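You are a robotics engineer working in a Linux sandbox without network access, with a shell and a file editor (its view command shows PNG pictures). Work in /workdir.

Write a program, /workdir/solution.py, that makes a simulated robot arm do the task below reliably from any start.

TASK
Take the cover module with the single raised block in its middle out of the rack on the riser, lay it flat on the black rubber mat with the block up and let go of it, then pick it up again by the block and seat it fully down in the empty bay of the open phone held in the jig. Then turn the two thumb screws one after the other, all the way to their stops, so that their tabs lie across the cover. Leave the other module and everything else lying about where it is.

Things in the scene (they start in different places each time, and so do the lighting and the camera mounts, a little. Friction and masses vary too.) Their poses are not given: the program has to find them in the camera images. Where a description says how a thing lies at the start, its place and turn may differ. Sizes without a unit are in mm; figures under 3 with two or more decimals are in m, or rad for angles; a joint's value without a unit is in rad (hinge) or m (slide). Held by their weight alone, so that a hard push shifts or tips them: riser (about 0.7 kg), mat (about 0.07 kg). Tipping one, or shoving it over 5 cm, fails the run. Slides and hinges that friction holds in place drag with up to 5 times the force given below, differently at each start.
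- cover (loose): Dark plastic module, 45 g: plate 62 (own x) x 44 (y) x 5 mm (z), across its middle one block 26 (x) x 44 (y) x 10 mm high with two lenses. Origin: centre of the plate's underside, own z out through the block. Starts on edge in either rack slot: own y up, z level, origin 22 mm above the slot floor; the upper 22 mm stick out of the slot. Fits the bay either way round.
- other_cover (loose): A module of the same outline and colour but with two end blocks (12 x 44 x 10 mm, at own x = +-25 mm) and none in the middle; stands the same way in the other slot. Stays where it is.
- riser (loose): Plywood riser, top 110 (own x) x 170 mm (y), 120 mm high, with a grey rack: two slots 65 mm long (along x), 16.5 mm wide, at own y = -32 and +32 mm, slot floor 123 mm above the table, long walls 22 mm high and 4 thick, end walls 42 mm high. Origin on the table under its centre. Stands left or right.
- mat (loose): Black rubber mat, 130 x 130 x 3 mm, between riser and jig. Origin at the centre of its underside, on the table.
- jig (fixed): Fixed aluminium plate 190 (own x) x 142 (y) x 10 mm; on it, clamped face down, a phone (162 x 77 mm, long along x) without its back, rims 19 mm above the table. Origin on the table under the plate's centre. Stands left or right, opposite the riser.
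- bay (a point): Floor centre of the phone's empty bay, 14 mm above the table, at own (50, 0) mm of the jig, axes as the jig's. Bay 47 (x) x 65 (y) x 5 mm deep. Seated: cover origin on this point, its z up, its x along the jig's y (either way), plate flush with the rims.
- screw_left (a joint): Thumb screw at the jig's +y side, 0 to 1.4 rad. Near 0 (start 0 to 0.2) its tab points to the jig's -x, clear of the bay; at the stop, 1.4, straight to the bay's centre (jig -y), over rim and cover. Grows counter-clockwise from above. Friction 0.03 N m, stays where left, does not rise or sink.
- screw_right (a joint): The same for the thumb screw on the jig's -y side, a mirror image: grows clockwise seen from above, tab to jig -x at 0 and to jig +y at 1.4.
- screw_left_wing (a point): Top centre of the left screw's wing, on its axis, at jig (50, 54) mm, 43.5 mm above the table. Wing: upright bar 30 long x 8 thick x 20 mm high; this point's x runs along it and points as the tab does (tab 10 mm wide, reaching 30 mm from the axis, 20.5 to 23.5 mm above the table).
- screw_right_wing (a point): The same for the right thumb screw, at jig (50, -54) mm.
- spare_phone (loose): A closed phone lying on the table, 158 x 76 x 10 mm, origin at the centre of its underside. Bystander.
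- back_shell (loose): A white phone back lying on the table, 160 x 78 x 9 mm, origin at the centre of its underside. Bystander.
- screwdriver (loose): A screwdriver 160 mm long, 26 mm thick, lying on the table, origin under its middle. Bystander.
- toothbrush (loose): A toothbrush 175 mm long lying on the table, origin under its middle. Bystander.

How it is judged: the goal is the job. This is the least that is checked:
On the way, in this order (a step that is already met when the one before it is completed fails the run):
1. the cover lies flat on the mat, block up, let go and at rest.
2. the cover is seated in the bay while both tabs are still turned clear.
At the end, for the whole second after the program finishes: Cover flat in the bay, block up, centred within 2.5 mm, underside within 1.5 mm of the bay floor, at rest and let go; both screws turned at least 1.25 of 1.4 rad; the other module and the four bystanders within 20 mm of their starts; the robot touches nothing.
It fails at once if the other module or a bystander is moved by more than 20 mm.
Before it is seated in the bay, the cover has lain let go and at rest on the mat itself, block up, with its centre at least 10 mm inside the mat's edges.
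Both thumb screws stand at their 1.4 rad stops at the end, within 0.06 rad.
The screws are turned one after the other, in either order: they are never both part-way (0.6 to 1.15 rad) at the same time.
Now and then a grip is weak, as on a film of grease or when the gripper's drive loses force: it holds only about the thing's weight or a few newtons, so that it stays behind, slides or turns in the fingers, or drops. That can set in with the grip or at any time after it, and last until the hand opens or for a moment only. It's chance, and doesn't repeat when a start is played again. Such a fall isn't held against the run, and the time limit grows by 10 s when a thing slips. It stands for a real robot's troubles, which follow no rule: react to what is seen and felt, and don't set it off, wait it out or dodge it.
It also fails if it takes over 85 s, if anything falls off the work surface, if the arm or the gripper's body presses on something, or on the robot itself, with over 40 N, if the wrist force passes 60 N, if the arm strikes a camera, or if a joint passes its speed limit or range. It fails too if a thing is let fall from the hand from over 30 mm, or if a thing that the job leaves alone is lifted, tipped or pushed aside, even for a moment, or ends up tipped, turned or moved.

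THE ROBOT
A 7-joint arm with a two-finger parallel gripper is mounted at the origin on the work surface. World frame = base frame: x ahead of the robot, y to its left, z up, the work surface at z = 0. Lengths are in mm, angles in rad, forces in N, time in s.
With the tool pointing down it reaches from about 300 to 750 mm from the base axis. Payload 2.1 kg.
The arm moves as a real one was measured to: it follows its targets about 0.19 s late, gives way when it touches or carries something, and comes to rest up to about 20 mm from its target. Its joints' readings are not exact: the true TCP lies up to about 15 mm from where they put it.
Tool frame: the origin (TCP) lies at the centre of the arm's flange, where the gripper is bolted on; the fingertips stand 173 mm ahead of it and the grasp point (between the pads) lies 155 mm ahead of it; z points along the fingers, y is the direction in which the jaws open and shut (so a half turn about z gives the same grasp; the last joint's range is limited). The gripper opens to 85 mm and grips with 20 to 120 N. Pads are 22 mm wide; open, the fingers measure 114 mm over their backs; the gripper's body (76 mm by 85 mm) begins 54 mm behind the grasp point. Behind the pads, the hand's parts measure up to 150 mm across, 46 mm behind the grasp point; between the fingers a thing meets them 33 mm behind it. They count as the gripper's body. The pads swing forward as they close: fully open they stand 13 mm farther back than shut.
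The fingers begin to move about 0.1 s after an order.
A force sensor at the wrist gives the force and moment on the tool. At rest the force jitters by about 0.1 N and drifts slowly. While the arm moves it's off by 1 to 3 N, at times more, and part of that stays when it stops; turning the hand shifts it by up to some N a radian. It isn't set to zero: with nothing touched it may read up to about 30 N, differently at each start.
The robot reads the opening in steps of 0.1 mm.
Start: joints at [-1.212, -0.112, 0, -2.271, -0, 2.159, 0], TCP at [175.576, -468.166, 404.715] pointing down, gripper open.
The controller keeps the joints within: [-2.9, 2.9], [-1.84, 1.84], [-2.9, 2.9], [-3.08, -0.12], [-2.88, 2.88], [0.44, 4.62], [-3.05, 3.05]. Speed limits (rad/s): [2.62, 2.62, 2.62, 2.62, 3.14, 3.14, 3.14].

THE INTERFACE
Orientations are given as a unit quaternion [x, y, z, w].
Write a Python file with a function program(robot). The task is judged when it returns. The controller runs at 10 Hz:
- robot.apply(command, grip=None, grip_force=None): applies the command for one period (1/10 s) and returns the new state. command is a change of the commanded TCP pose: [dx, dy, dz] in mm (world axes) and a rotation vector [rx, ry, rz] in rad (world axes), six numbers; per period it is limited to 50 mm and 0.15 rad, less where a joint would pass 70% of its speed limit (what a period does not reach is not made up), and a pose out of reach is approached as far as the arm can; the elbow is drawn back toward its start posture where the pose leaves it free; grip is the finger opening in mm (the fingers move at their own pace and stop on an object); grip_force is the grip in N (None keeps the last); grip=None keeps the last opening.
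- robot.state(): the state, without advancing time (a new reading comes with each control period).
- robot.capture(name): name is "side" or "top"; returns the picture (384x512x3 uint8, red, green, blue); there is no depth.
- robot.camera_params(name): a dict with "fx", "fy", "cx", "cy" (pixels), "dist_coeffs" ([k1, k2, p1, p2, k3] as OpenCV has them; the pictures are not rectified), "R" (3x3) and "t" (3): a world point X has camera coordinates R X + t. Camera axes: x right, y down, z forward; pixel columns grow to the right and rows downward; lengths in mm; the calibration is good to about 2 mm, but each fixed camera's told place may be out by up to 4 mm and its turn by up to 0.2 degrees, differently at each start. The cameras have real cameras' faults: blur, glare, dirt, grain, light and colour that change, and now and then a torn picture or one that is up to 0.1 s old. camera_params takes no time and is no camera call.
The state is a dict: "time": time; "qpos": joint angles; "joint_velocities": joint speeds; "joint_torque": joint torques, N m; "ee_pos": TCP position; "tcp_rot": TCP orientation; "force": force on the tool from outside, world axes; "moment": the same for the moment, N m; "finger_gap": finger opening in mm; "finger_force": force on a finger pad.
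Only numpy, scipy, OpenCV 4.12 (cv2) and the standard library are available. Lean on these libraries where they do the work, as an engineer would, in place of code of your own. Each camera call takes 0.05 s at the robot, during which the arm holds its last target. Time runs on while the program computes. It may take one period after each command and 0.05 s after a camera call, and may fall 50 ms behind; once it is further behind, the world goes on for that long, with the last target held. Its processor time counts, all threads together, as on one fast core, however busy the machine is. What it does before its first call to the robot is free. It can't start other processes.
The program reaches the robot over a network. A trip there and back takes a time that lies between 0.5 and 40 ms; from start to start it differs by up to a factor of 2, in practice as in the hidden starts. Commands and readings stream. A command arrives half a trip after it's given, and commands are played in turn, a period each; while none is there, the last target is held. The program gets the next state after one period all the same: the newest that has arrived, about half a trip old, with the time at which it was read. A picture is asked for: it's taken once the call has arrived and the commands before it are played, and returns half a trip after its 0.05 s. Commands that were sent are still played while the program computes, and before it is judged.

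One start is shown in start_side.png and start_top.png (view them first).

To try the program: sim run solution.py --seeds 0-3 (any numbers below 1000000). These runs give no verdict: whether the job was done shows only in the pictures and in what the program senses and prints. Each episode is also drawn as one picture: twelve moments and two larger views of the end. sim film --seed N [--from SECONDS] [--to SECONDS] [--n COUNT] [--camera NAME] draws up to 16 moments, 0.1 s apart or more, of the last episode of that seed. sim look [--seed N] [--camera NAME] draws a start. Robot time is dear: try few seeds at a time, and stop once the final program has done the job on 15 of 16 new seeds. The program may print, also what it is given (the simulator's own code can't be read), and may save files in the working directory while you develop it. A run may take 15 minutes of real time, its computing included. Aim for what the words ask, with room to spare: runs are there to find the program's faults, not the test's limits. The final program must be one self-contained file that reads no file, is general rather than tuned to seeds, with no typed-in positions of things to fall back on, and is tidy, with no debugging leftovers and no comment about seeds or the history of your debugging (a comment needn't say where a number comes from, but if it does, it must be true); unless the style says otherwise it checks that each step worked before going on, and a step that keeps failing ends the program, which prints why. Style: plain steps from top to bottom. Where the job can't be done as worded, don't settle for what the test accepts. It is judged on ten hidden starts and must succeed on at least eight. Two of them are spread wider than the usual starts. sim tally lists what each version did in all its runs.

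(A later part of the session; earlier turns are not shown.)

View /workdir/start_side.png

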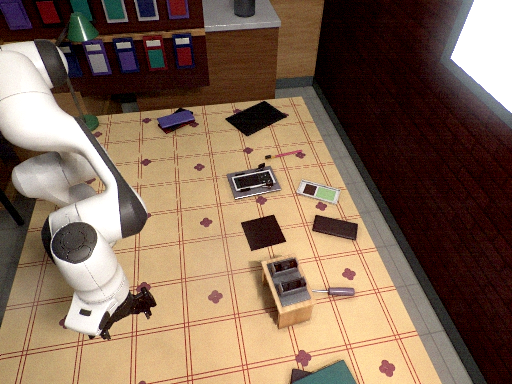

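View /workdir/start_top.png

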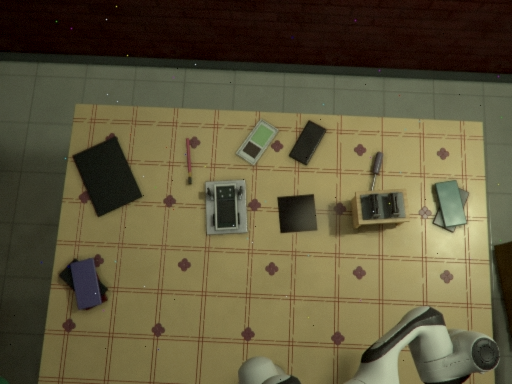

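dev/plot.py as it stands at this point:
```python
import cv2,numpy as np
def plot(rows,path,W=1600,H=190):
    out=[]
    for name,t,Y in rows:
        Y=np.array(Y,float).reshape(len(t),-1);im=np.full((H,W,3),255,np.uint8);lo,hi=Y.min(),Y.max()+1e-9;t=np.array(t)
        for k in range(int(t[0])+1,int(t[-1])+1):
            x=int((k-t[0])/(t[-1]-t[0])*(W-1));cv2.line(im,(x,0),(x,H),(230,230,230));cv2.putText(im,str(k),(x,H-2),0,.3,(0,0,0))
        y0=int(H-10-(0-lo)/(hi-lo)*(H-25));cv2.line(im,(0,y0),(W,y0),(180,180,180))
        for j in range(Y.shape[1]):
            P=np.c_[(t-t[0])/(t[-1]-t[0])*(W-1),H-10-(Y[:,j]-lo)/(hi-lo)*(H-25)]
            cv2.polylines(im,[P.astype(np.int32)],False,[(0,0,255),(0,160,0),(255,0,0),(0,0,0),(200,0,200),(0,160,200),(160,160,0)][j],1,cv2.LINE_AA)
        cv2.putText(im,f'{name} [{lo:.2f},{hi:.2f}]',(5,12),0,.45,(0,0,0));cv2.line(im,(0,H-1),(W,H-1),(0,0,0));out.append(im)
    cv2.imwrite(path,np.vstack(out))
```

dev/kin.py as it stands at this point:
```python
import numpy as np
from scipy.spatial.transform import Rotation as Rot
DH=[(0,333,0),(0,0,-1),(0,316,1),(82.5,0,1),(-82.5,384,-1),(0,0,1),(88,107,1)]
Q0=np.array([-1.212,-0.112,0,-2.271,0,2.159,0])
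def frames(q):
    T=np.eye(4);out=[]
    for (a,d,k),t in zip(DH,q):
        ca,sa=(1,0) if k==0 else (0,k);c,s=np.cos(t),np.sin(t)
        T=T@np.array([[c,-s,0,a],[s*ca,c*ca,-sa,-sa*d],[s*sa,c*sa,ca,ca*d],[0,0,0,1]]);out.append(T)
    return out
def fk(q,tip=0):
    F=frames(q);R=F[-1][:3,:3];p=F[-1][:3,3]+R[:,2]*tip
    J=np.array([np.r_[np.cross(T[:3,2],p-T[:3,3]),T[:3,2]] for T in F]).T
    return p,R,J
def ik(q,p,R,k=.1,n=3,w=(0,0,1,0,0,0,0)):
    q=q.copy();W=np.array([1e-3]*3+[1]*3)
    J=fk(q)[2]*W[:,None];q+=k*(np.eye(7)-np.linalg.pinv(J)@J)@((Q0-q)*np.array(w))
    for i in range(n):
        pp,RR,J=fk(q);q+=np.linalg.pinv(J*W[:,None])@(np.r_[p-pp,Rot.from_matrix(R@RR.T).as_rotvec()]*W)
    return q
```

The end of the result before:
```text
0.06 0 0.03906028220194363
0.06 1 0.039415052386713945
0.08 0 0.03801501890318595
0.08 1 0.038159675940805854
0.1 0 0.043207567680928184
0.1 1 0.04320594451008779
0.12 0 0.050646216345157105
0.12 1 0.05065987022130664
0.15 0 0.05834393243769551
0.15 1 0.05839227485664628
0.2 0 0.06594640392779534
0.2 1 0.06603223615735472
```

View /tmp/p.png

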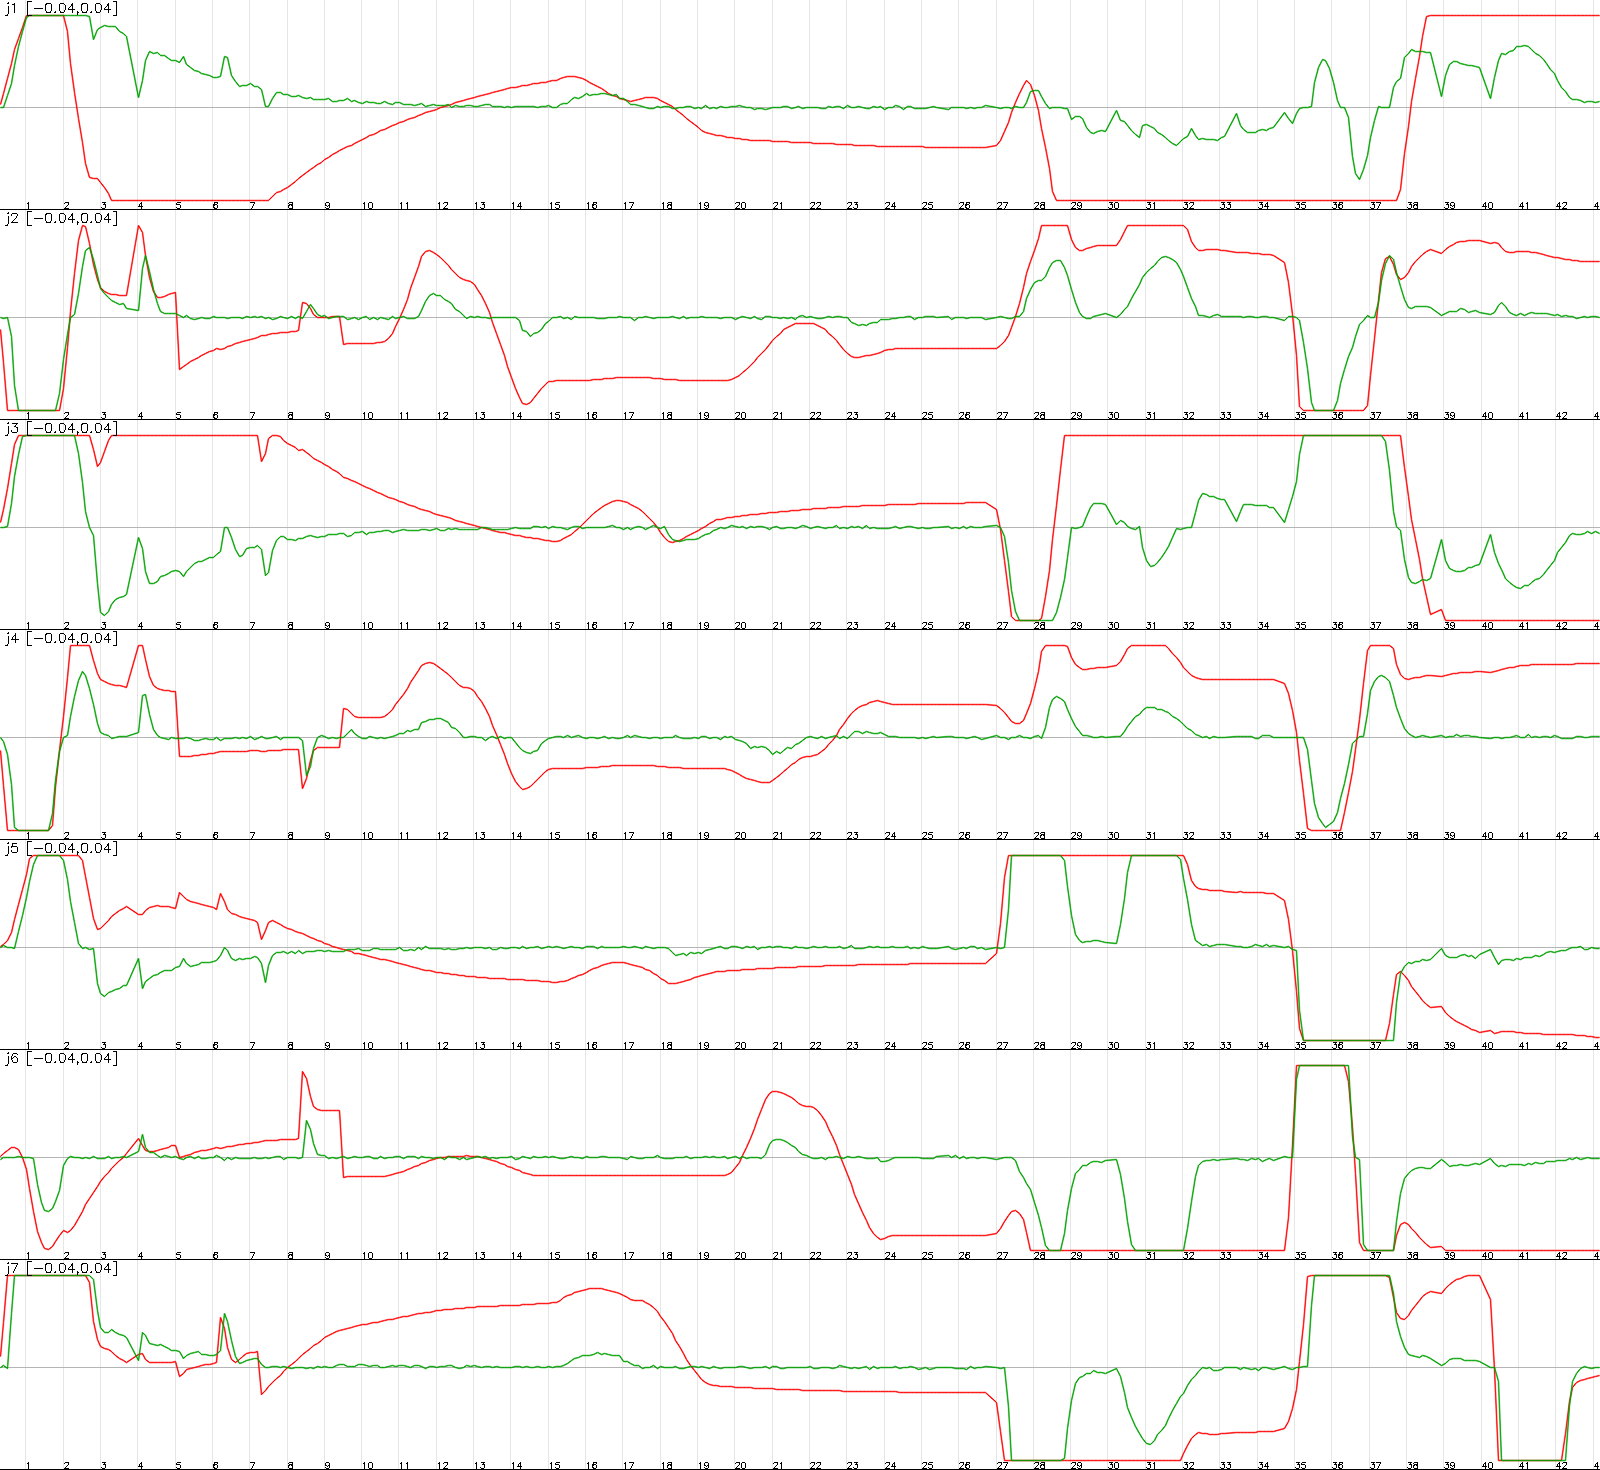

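```bash
cd /workdir; cat > dev/fitns.py <<'E'
import sys;sys.path.insert(0,'dev')
from plot import *
from kin import *
import pickle
from scipy.optimize import least_squares
cam,L,pics=pickle.load(open('data/dyn.pkl','rb'))
t=np.array([l[2]['time'] for l in L]);g=lambda k:np.array([l[2][k] for l in L])
q_=g('qpos');v=g('joint_velocities')
def run(w):
    q=Q0.copy();Q=[]
    for l in L:q=ik(q,l[0]+[0,0,1.48],Rot.from_quat(l[1]).as_matrix(),1,2,w);Q.append(q)
    return np.array(Q)
r=least_squares(lambda w:(run(w)-q_-.19*v).ravel(),[0,0,.08,0,0,0,0],loss='soft_l1',f_scale=.03,x_scale=.01,max_nfev=15)
print(r.x.round(4),np.abs(r.fun).mean())
e=run(r.x)-q_
plot([(f'j{j+1}',t,np.c_[e[:,j].clip(-.04,.04),(g('joint_velocities')[:,j]*.2).clip(-.04,.04)]) for j in range(7)],'/tmp/p.png',H=210)
E
python3 dev/fitns.py
```

View /tmp/p.png

```text
[-4.0000e-04  1.9500e-02  6.6700e-02 -1.8792e+00 -3.1800e-02  1.0770e-01
  9.0000e-04] 0.015256386736653126
```

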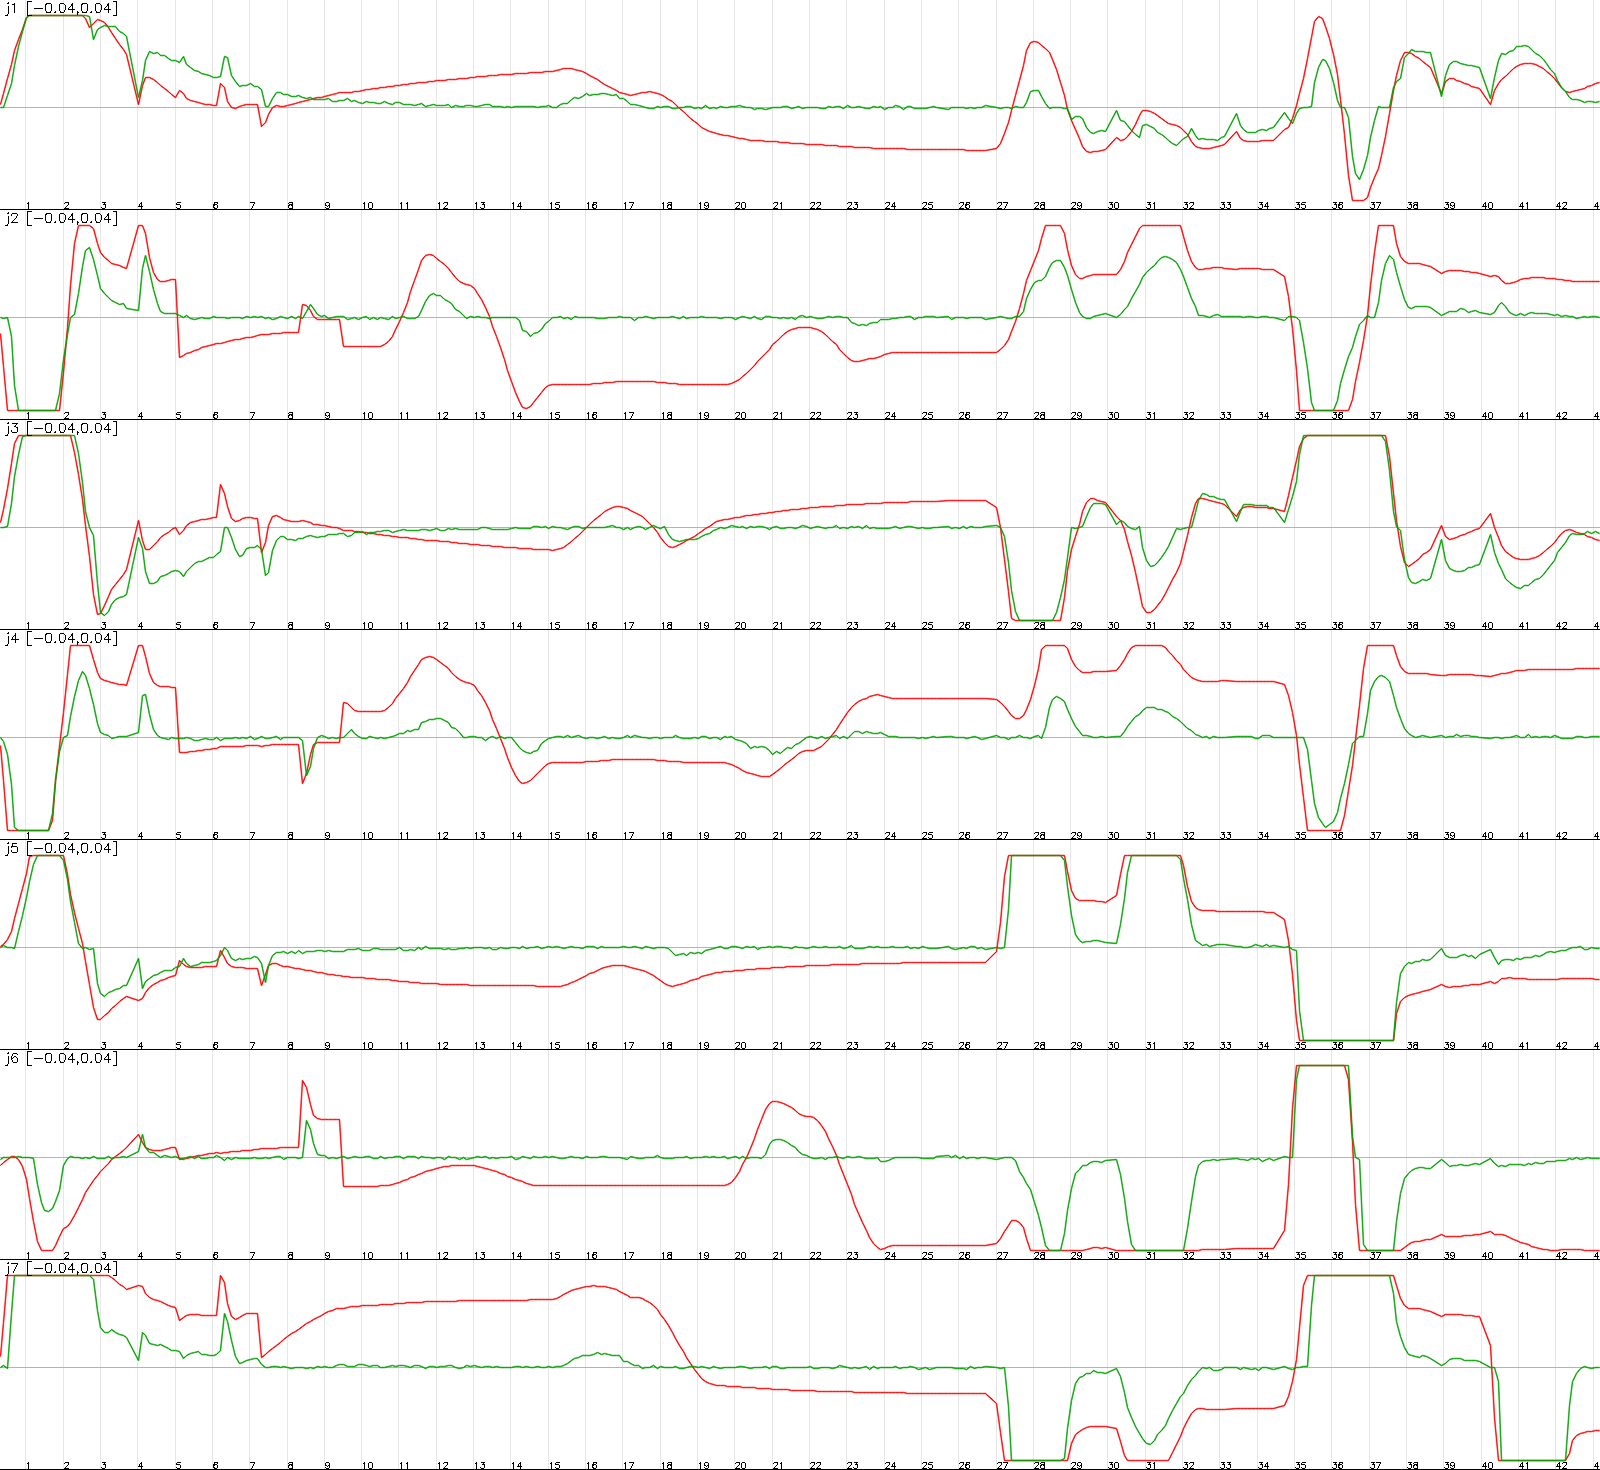

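```bash
cd /workdir; cat > dev/per.py <<'E'
import numpy as np, cv2, pickle, time
from scipy.spatial.transform import Rotation as Rot
from scipy.optimize import minimize
cv2.setNumThreads(1)
class Camera:
    def __init__(s,p):
        s.f=np.array([p['fx'],p['fy']]);s.c=np.array([p['cx'],p['cy']]);s.k=np.array(p['dist_coeffs']);s.R=np.array(p['R']);s.t=np.array(p['t']);s.eye=-s.R.T@s.t
    def project(s,X):
        X=np.asarray(X,float)@s.R.T+s.t;p=X[...,:2]/X[...,2:];r=(p*p).sum(-1,keepdims=True)
        return p*(1+r*(s.k[0]+r*(s.k[1]+r*s.k[4])))*s.f+s.c
def place(pose,P):
    c,s=np.cos(pose[2]),np.sin(pose[2])
    return np.asarray(P,float)@np.array([[c,s,0],[-s,c,0],[0,0,1]])+[pose[0],pose[1],0]
def grid(xs,ys,z):
    X,Y=np.meshgrid(xs,ys,indexing='ij');return np.dstack([X,Y,np.full(X.shape,z)])
def sample(im,cam,P):
    return cv2.remap(im,cam.project(P).astype(np.float32),None,cv2.INTER_LINEAR,borderMode=cv2.BORDER_REPLICATE)
def load(s):
    d=pickle.load(open(f'data/s{s}.pkl','rb'))
    return {n:Camera(d['cam'][n]) for n in('top','side')},{n:np.median(d[n][:5],0).astype(np.float32) for n in('top','side')}
XS=np.arange(230,830,4.);YS=np.arange(-560,560,4.)
# (cx,cy,lx,ly,light,grey)
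LOOKS={'mat':(3,[(0,0,160,160,0,0),(0,0,130,130,-1,.3)]),
 'jig':(15,[(0,0,216,168,0,0),(0,0,190,142,-.2,1),(0,0,162,77,.1,1),(0,0,150,65,-1,.7)]),
 'riser':(123,[(0,0,106,166,0,0),(0,0,80,134,-.6,1),(0,32,65,18,-1,.7),(0,-32,65,18,-1,.7)])}
def feats(im,cam,z):
    m=sample(im,cam,grid(XS,YS,z));m=m/np.median(m.reshape(-1,3),0)
    light=np.clip(m.mean(2),0,1.3);grey=np.clip(np.log((m[...,2]+.15)/(m[...,:2].mean(2)+.15)),-.1,.5)
    return np.dstack([light,2*grey]).astype(np.float32)
def template(boxes,yaw):
    r=np.arange(-33,34)*4.;P=place((0,0,-yaw),grid(r,r,0));T=np.zeros((67,67,2),np.float32);M=None
    for cx,cy,lx,ly,*v in boxes:
        a=np.clip(np.minimum(lx/2-abs(P[...,0]-cx),ly/2-abs(P[...,1]-cy))/4+.5,0,1)[...,None].astype(np.float32)
        T=T*(1-a)+a*np.float32(v)
        if M is None:M=a
    T=(T-(T*M).sum((0,1))/M.sum())*M
    return T/np.linalg.norm(T),M[...,0]/M.sum()
def search(cams,ims,name):
    z,boxes=LOOKS[name];F=[feats(ims[n],cams[n],z) for n in cams];best=(-1,)
    for yaw in np.arange(-.8,.81,.1):
        T,M=template(boxes,yaw);S=0
        for f in F:
            num=sum(cv2.filter2D(f[...,k],-1,T[...,k]) for k in (0,1))
            var=cv2.filter2D((f*f).sum(2),-1,M)-(cv2.filter2D(f,-1,M)**2).sum(2)
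            S=S+num/np.sqrt((var+.01)/M.max())/2
        i,j=np.unravel_index(S.argmax(),S.shape)
        if S[i,j]>best[0]:
            S2=S.copy();S2[max(i-20,0):i+20,max(j-20,0):j+20]=0
            best=(S[i,j],np.array([XS[i],YS[j],yaw]),S2.max())
    return best
if __name__=='__main__':
    out={}
    for s in range(20):
        cams,ims=load(s);t=time.process_time()
        r={k:search(cams,ims,k) for k in LOOKS};out[s]={k:v[1] for k,v in r.items()}
        print(s,*[f'{k} {v[0]:.2f}/{v[2]:.2f} {v[1].round(1)}' for k,v in r.items()],round(time.process_time()-t,2))
    pickle.dump(out,open('data/coarse.pkl','wb'))
E
python3 dev/per.py
```

```text
0 mat 0.83/0.59 [5.26e+02 1.04e+02 1.00e-01] jig 0.71/0.50 [ 4.74e+02 -1.52e+02  1.00e-01] riser 0.60/0.25 [ 4.86e+02  3.44e+02 -3.00e-01] 5.12
1 mat 0.85/0.61 [ 4.74e+02  7.20e+01 -1.00e-01] jig 0.64/0.43 [502. 352.  -0.] riser 0.73/0.27 [ 4.54e+02 -2.08e+02  3.00e-01] 5.13
2 mat 0.85/0.55 [578. -36.  -0.] jig 0.67/0.41 [ 5.30e+02 -2.88e+02 -3.00e-01] riser 0.57/0.30 [ 5.26e+02  2.16e+02 -2.00e-01] 5.33
3 mat 0.82/0.55 [558. -24.  -0.] jig 0.65/0.46 [ 5.34e+02  2.32e+02 -2.00e-01] riser 0.67/0.22 [ 506. -288.   -0.] 5.48
4 mat 0.81/0.59 [486. -64.  -0.] jig 0.70/0.43 [ 4.46e+02 -3.48e+02 -2.00e-01] riser 0.59/0.22 [ 5.10e+02  1.84e+02 -3.00e-01] 4.98
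5 mat 0.90/0.59 [ 5.86e+02 -3.20e+01  2.00e-01] jig 0.76/0.44 [ 5.78e+02 -3.08e+02 -3.00e-01] riser 0.63/0.28 [6.42e+02 2.04e+02 2.00e-01] 4.99
6 mat 0.84/0.57 [ 5.62e+02  7.60e+01 -2.00e-01] jig 0.76/0.49 [ 5.98e+02 -1.64e+02 -1.00e-01] riser 0.67/0.29 [ 5.82e+02  3.52e+02 -1.00e-01] 4.75
7 mat 0.79/0.60 [ 5.42e+02  5.20e+01 -1.00e-01] jig 0.68/0.41 [5.42e+02 3.40e+02 2.00e-01] riser 0.63/0.24 [ 4.82e+02 -1.92e+02 -2.00e-01] 5.22
8 mat 0.86/0.59 [ 4.82e+02 -1.60e+01 -1.00e-01] jig 0.75/0.47 [ 4.74e+02 -2.72e+02 -1.00e-01] riser 0.64/0.21 [4.50e+02 2.84e+02 2.00e-01] 5.15
9 mat 0.86/0.59 [530. -16.  -0.] jig 0.66/0.50 [546. 276.  -0.] riser 0.75/0.27 [ 5.34e+02 -2.76e+02  2.00e-01] 4.98
10 mat 0.84/0.59 [542.   0.  -0.] jig 0.72/0.44 [ 4.58e+02 -2.92e+02  2.00e-01] riser 0.74/0.28 [ 5.34e+02  2.40e+02 -2.00e-01] 5.1
11 mat 0.84/0.41 [6.18e+02 4.40e+01 1.00e-01] jig 0.67/0.45 [ 5.30e+02 -1.96e+02 -2.00e-01] riser 0.75/0.28 [ 5.54e+02  3.12e+02 -3.00e-01] 4.54
12 mat 0.85/0.60 [ 5.7e+02  3.2e+01 -2.0e-01] jig 0.68/0.46 [ 4.98e+02  3.40e+02 -2.00e-01] riser 0.71/0.28 [ 4.78e+02 -2.24e+02 -2.00e-01] 5.16
13 mat 0.75/0.53 [ 5.58e+02  2.00e+01 -1.00e-01] jig 0.64/0.49 [498. 280.  -0.] riser 0.62/0.27 [ 4.82e+02 -2.52e+02 -2.00e-01] 5.35
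14 mat 0.89/0.59 [5.58e+02 5.60e+01 1.00e-01] jig 0.70/0.42 [5.70e+02 3.04e+02 1.00e-01] riser 0.69/0.25 [ 5.22e+02 -2.16e+02  2.00e-01] 4.03
15 mat 0.86/0.58 [458.  40.  -0.] jig 0.77/0.50 [ 3.78e+02 -2.52e+02 -1.00e-01] riser 0.64/0.27 [ 4.18e+02  3.08e+02 -3.00e-01] 4.29
16 mat 0.84/0.59 [ 5.46e+02  4.80e+01 -1.00e-01] jig 0.71/0.42 [5.1e+02 3.2e+02 2.0e-01] riser 0.67/0.25 [ 4.86e+02 -2.28e+02 -1.00e-01] 3.94
17 mat 0.85/0.57 [ 4.3e+02  2.0e+01 -2.0e-01] jig 0.69/0.40 [ 3.98e+02 -2.40e+02  1.00e-01] riser 0.55/0.24 [ 4.94e+02  2.76e+02 -1.00e-01] 4.02
18 mat 0.82/0.62 [4.58e+02 4.40e+01 2.00e-01] jig 0.70/0.49 [466. 324.  -0.] riser 0.81/0.28 [ 4.90e+02 -2.12e+02 -2.00e-01] 5.54
19 mat 0.86/0.61 [558. -92.  -0.] jig 0.73/0.40 [494. 176.  -0.] riser 0.70/0.25 [ 4.58e+02 -3.60e+02 -3.00e-01] 5.62
```

```bash
cd /workdir; cat > dev/ref.py <<'E'
import sys;sys.path.insert(0,'dev')
from per import *
np.set_printoptions(suppress=True,linewidth=200,precision=2)
def outline(lx,ly,z,cx=0,n=24):
    u=np.linspace(-.45,.45,n);o=np.ones(n);P=[];N=[]
    for s in(-1,1):
        P+=[np.c_[cx+s*lx/2*o,u*ly,z*o],np.c_[cx+u*lx,s*ly/2*o,z*o]];N+=[np.c_[s*o,0*o,0*o],np.c_[0*o,s*o,0*o]]
    return np.array(P),np.array(N)
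def score(im,cam,pose,E,d):
    P,N=E
    a=sample(im,cam,place(pose,P+N*d))-sample(im,cam,place(pose,P-N*d))
    return a
def fit(im,cam,pose,Es,w):
    E=[np.concatenate(e) for e in zip(*Es)];x=np.array(pose)*[1,1,80]
    for sg in(1.6,.7):
        b=cv2.GaussianBlur(im,(0,0),sg)
        f=lambda x:-(score(b,cam,x/[1,1,80],E,2.)*w).mean(1).sum()
        x=minimize(f,x,method='Nelder-Mead',options=dict(initial_simplex=x+np.vstack([np.zeros(3),np.eye(3)*2]),xatol=.05,fatol=1)).x
    return x/[1,1,80]
def chans(im):
    im=im+15
    return im.mean(2),np.log(im[...,:2].mean(2)/im[...,2])
if __name__=='__main__':
  C=pickle.load(open('data/coarse.pkl','rb'));acc={};out={}
  for s in range(20):
    cams,ims=load(s);r={}
    for n in cams:
        L,Y=chans(ims[n])
        r[n]={'mat':fit(L,cams[n],C[s]['mat'],[outline(130,130,2)],1),
        'jig':fit(L,cams[n],C[s]['jig'],[outline(150,65,19),outline(162,77,19)],np.repeat([1,-.5],4)[:,None]),
        'riser':fit(Y,cams[n],C[s]['riser'],[outline(80,134,123)],1)}
        for k,z in(('jig',19),('riser',123)):
            g=np.arange(-110,110,.4);m=sample(ims[n],cams[n],place(r[n][k],grid(-g,-g,z)));acc.setdefault((k,n,r[n][k][1]>0),[]).append(m/np.percentile(m,95))
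    print(s,*[(k,(r['side'][k]-r['top'][k])*[1,1,57]) for k in r['top']]);out[s]=r
  pickle.dump(out,open('data/fine.pkl','wb'))
  cv2.imwrite('/tmp/m.png',np.vstack([np.hstack([np.mean(acc[k,n,l],0)**.7*230 for n in cams for l in(True,False)]) for k in('jig','riser')])[...,::-1])
E
python3 dev/ref.py
```

View /tmp/m.png

```text
0 ('mat', array([-1.93, -3.01,  0.34])) ('jig', array([-1.84, -1.9 ,  0.47])) ('riser', array([  6.11, -28.48,   4.94]))
1 ('mat', array([ 0.39, -8.44,  0.35])) ('jig', array([ 1.44, -8.29, -0.13])) ('riser', array([  1.57, -10.23,  -0.81]))
2 ('mat', array([ 4.89,  1.44, -0.29])) ('jig', array([4.02, 2.28, 0.32])) ('riser', array([5.52, 0.23, 1.03]))
3 ('mat', array([2.78, 2.4 , 0.09])) ('jig', array([ 3.21,  0.12, -0.19])) ('riser', array([1.48, 1.46, 0.2 ]))
4 ('mat', array([ 0.26, -4.61,  0.01])) ('jig', array([ 1.52, -4.07,  0.29])) ('riser', array([-10.61, -22.48,   3.25]))
5 ('mat', array([0.77, 2.08, 0.43])) ('jig', array([1.54, 1.23, 0.29])) ('riser', array([-13.65, -19.76,   1.22]))
6 ('mat', array([ 1.68,  4.52, -0.35])) ('jig', array([ 0.47,  5.06, -0.11])) ('riser', array([-0.17,  2.46,  0.9 ]))
7 ('mat', array([-2.46,  3.5 , -0.84])) ('jig', array([-2.43,  3.02,  0.1 ])) ('riser', array([-2.15,  1.29, -0.57]))
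8 ('mat', array([ 0.47, -2.89, -0.13])) ('jig', array([ 0.98, -1.76,  0.13])) ('riser', array([ 0.18, -6.09, -1.14]))
9 ('mat', array([-8.16,  0.1 , -0.43])) ('jig', array([-9.63,  0.58,  0.  ])) ('riser', array([-6.95, -2.57, -0.26]))
10 ('mat', array([5.11, 2.12, 0.22])) ('jig', array([ 5.34,  1.04, -0.01])) ('riser', array([3.52, 0.96, 0.15]))
11 ('mat', array([ 6.35,  3.14, -0.05])) ('jig', array([6.75, 1.55, 0.06])) ('riser', array([ 2.69, -5.  ,  2.25]))
12 ('mat', array([-1.79, -4.3 ,  0.63])) ('jig', array([-3.15, -4.67,  1.1 ])) ('riser', array([-2.47, -5.63, -0.21]))
13 ('mat', array([-8.06, -5.54,  0.36])) ('jig', array([-8.38, -5.27,  0.56])) ('riser', array([-8.15, -8.87,  0.09]))
14 ('mat', array([-1.57, -6.56, -0.52])) ('jig', array([-1.43, -6.27, -0.28])) ('riser', array([-0.79, -8.05,  0.77]))
15 ('mat', array([ 1.25, -2.09, -0.52])) ('jig', array([ 0.95, -0.89, -0.1 ])) ('riser', array([ 0.04, -2.42,  1.1 ]))
16 ('mat', array([5.38, 0.79, 0.23])) ('jig', array([5.37, 0.72, 0.17])) ('riser', array([ 6.11, -0.26, -0.21]))
17 ('mat', array([ 6.77, -2.82,  0.06])) ('jig', array([ 4.27, -2.37,  0.43])) ('riser', array([  4.6 , -14.51,  -0.33]))
18 ('mat', array([0.46, 2.68, 0.08])) ('jig', array([ 0.41,  4.44, -0.36])) ('riser', array([ 1.35,  2.89, -0.76]))
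19 ('mat', array([-0.63, -4.3 , -0.06])) ('jig', array([-0.3 , -4.34,  0.03])) ('riser', array([-1.74, -6.2 ,  0.49]))
[ WARN:0@11.772] global loadsave.cpp:1063 imwrite_ Unsupported depth image for selected encoder is fallbacked to CV_8U.
```

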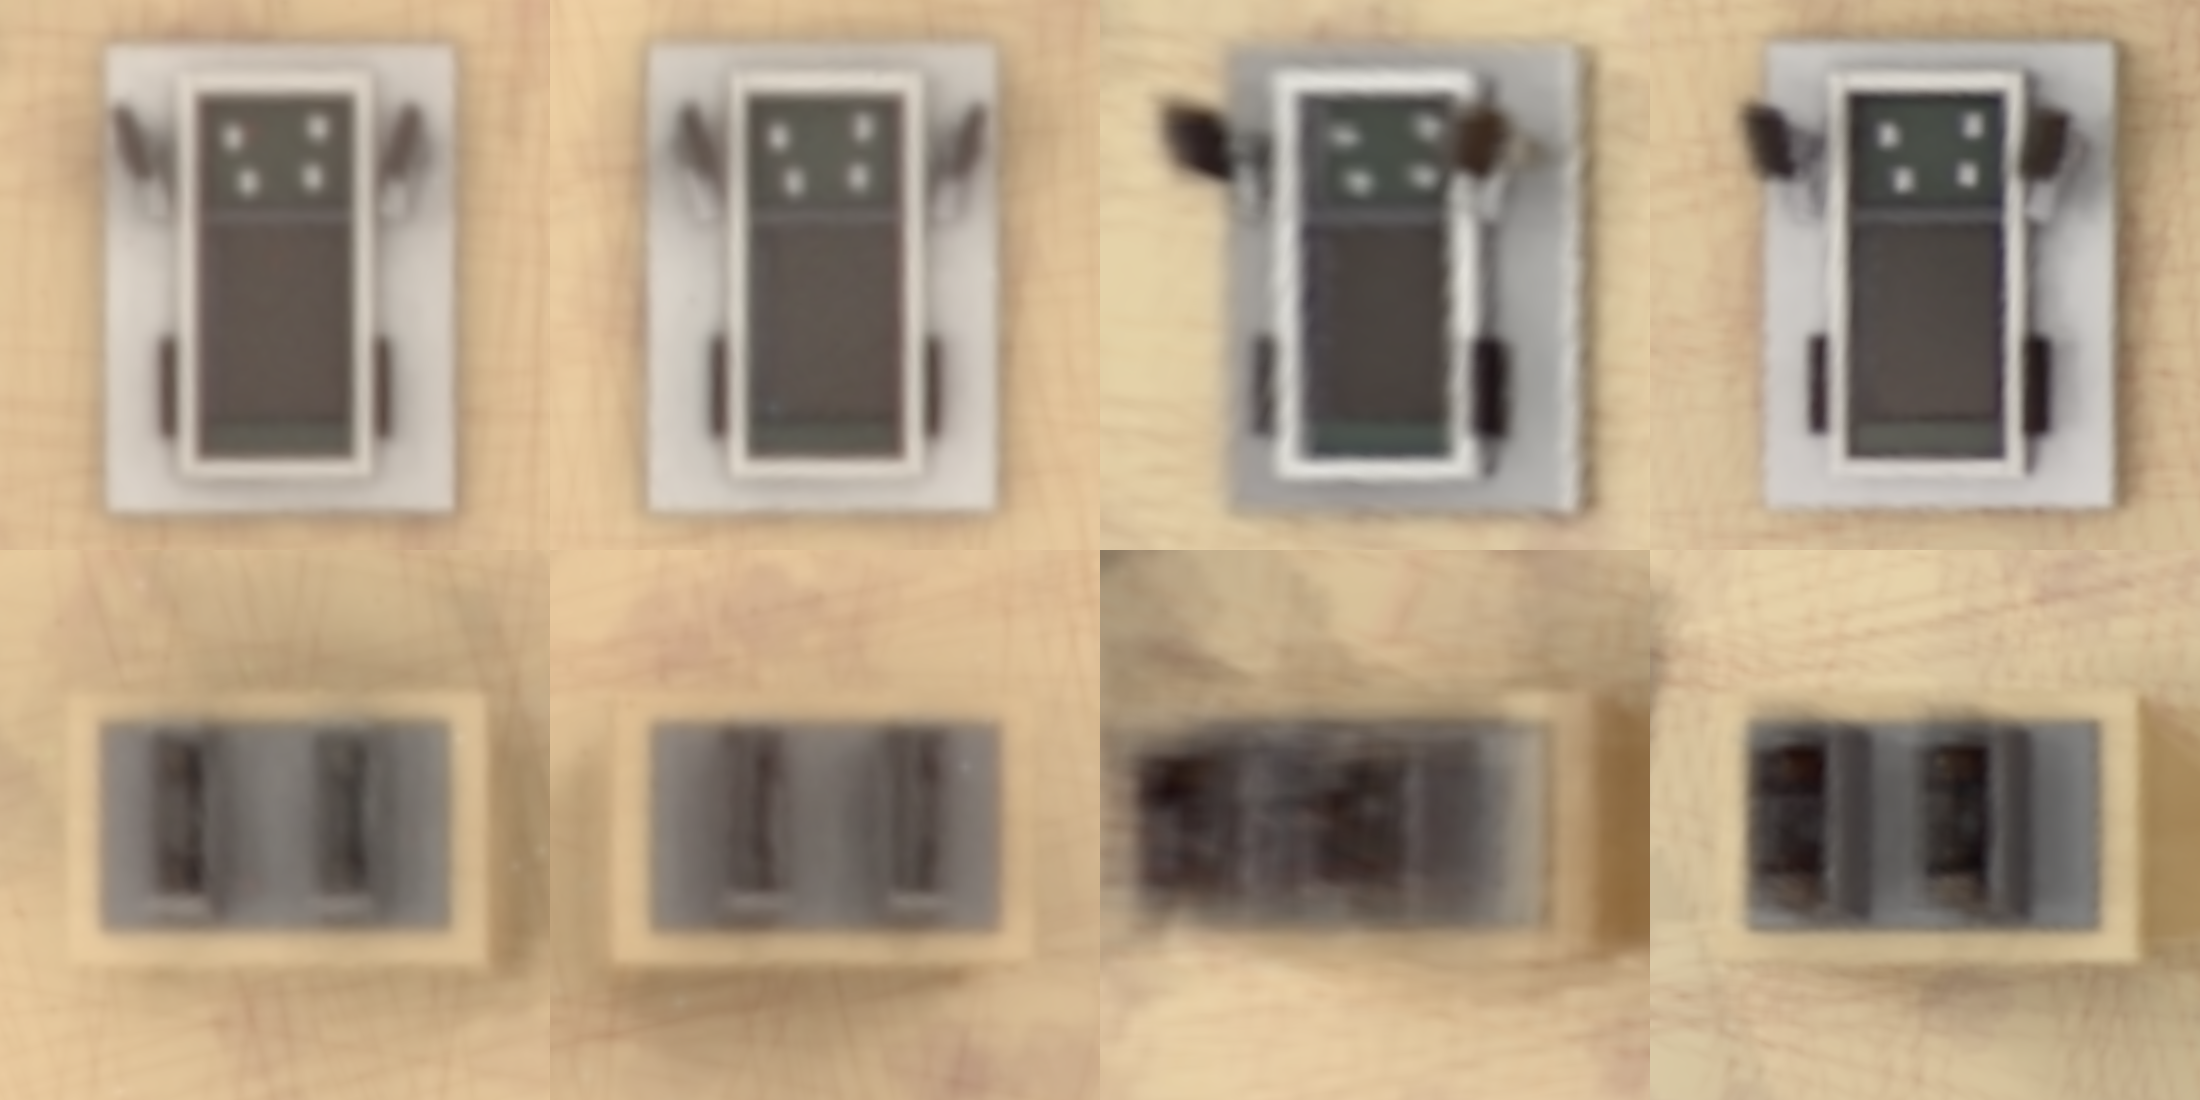

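```bash
cd /workdir; cat > dev/mod.py <<'E'
import sys;sys.path.insert(0,'dev')
from ref import *
from scipy.optimize import least_squares
def scene(s,C):
    cams,ims=load(s);r={}
    for n in cams:
        L,Y=chans(ims[n])
        r[n]={'mat':fit(L,cams[n],C[s]['mat'],[outline(130,130,2)],1),
        'jig':fit(L,cams[n],C[s]['jig'],[outline(147,65,19),outline(162,77,19)],np.repeat([1,-.5],4)[:,None])}
    L,Y=chans(ims['top']);r['top']['riser']=fit(Y,cams['top'],C[s]['riser'],[outline(84,140,123)],1)
    d=np.mean([r['side'][k]-r['top'][k] for k in('mat','jig')],0);d[2]=0
    cams['side'].t=cams['side'].t+cams['side'].R@d
    return cams,ims,r['top']
if __name__=='__main__':
  C=pickle.load(open('data/coarse.pkl','rb'));T=[];S={}
  for s in range(20):
    cams,ims,r=S[s]=scene(s,C);row=[]
    for y in(32,-32):
        x=np.arange(-42,42,.5);v=np.arange(20,-20,-.5)
        X,V=np.meshgrid(x,v)
        a=sample(ims['top'],cams['top'],place(r['riser'],np.dstack([X,y+V,0*X+167])))
        b=sample(ims['side'],cams['side'],place(r['riser'],np.dstack([X,y+2.5+0*V,V*1.5+160])))
        row.append(np.vstack([(m/np.percentile(m,97)).clip(0,1)**.7*255 for m in(a,b)]))
    im=np.hstack(row).astype(np.uint8);cv2.putText(im,str(s),(2,14),0,.5,(255,0,0));T.append(np.pad(im,((3,3),(3,3),(0,0))))
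  pickle.dump(S,open('data/scenes.pkl','wb'))
  cv2.imwrite('/tmp/m.png',np.vstack([np.hstack(T[i:i+4]) for i in range(0,20,4)])[...,::-1])
E
python3 dev/mod.py
```

View /tmp/m.png

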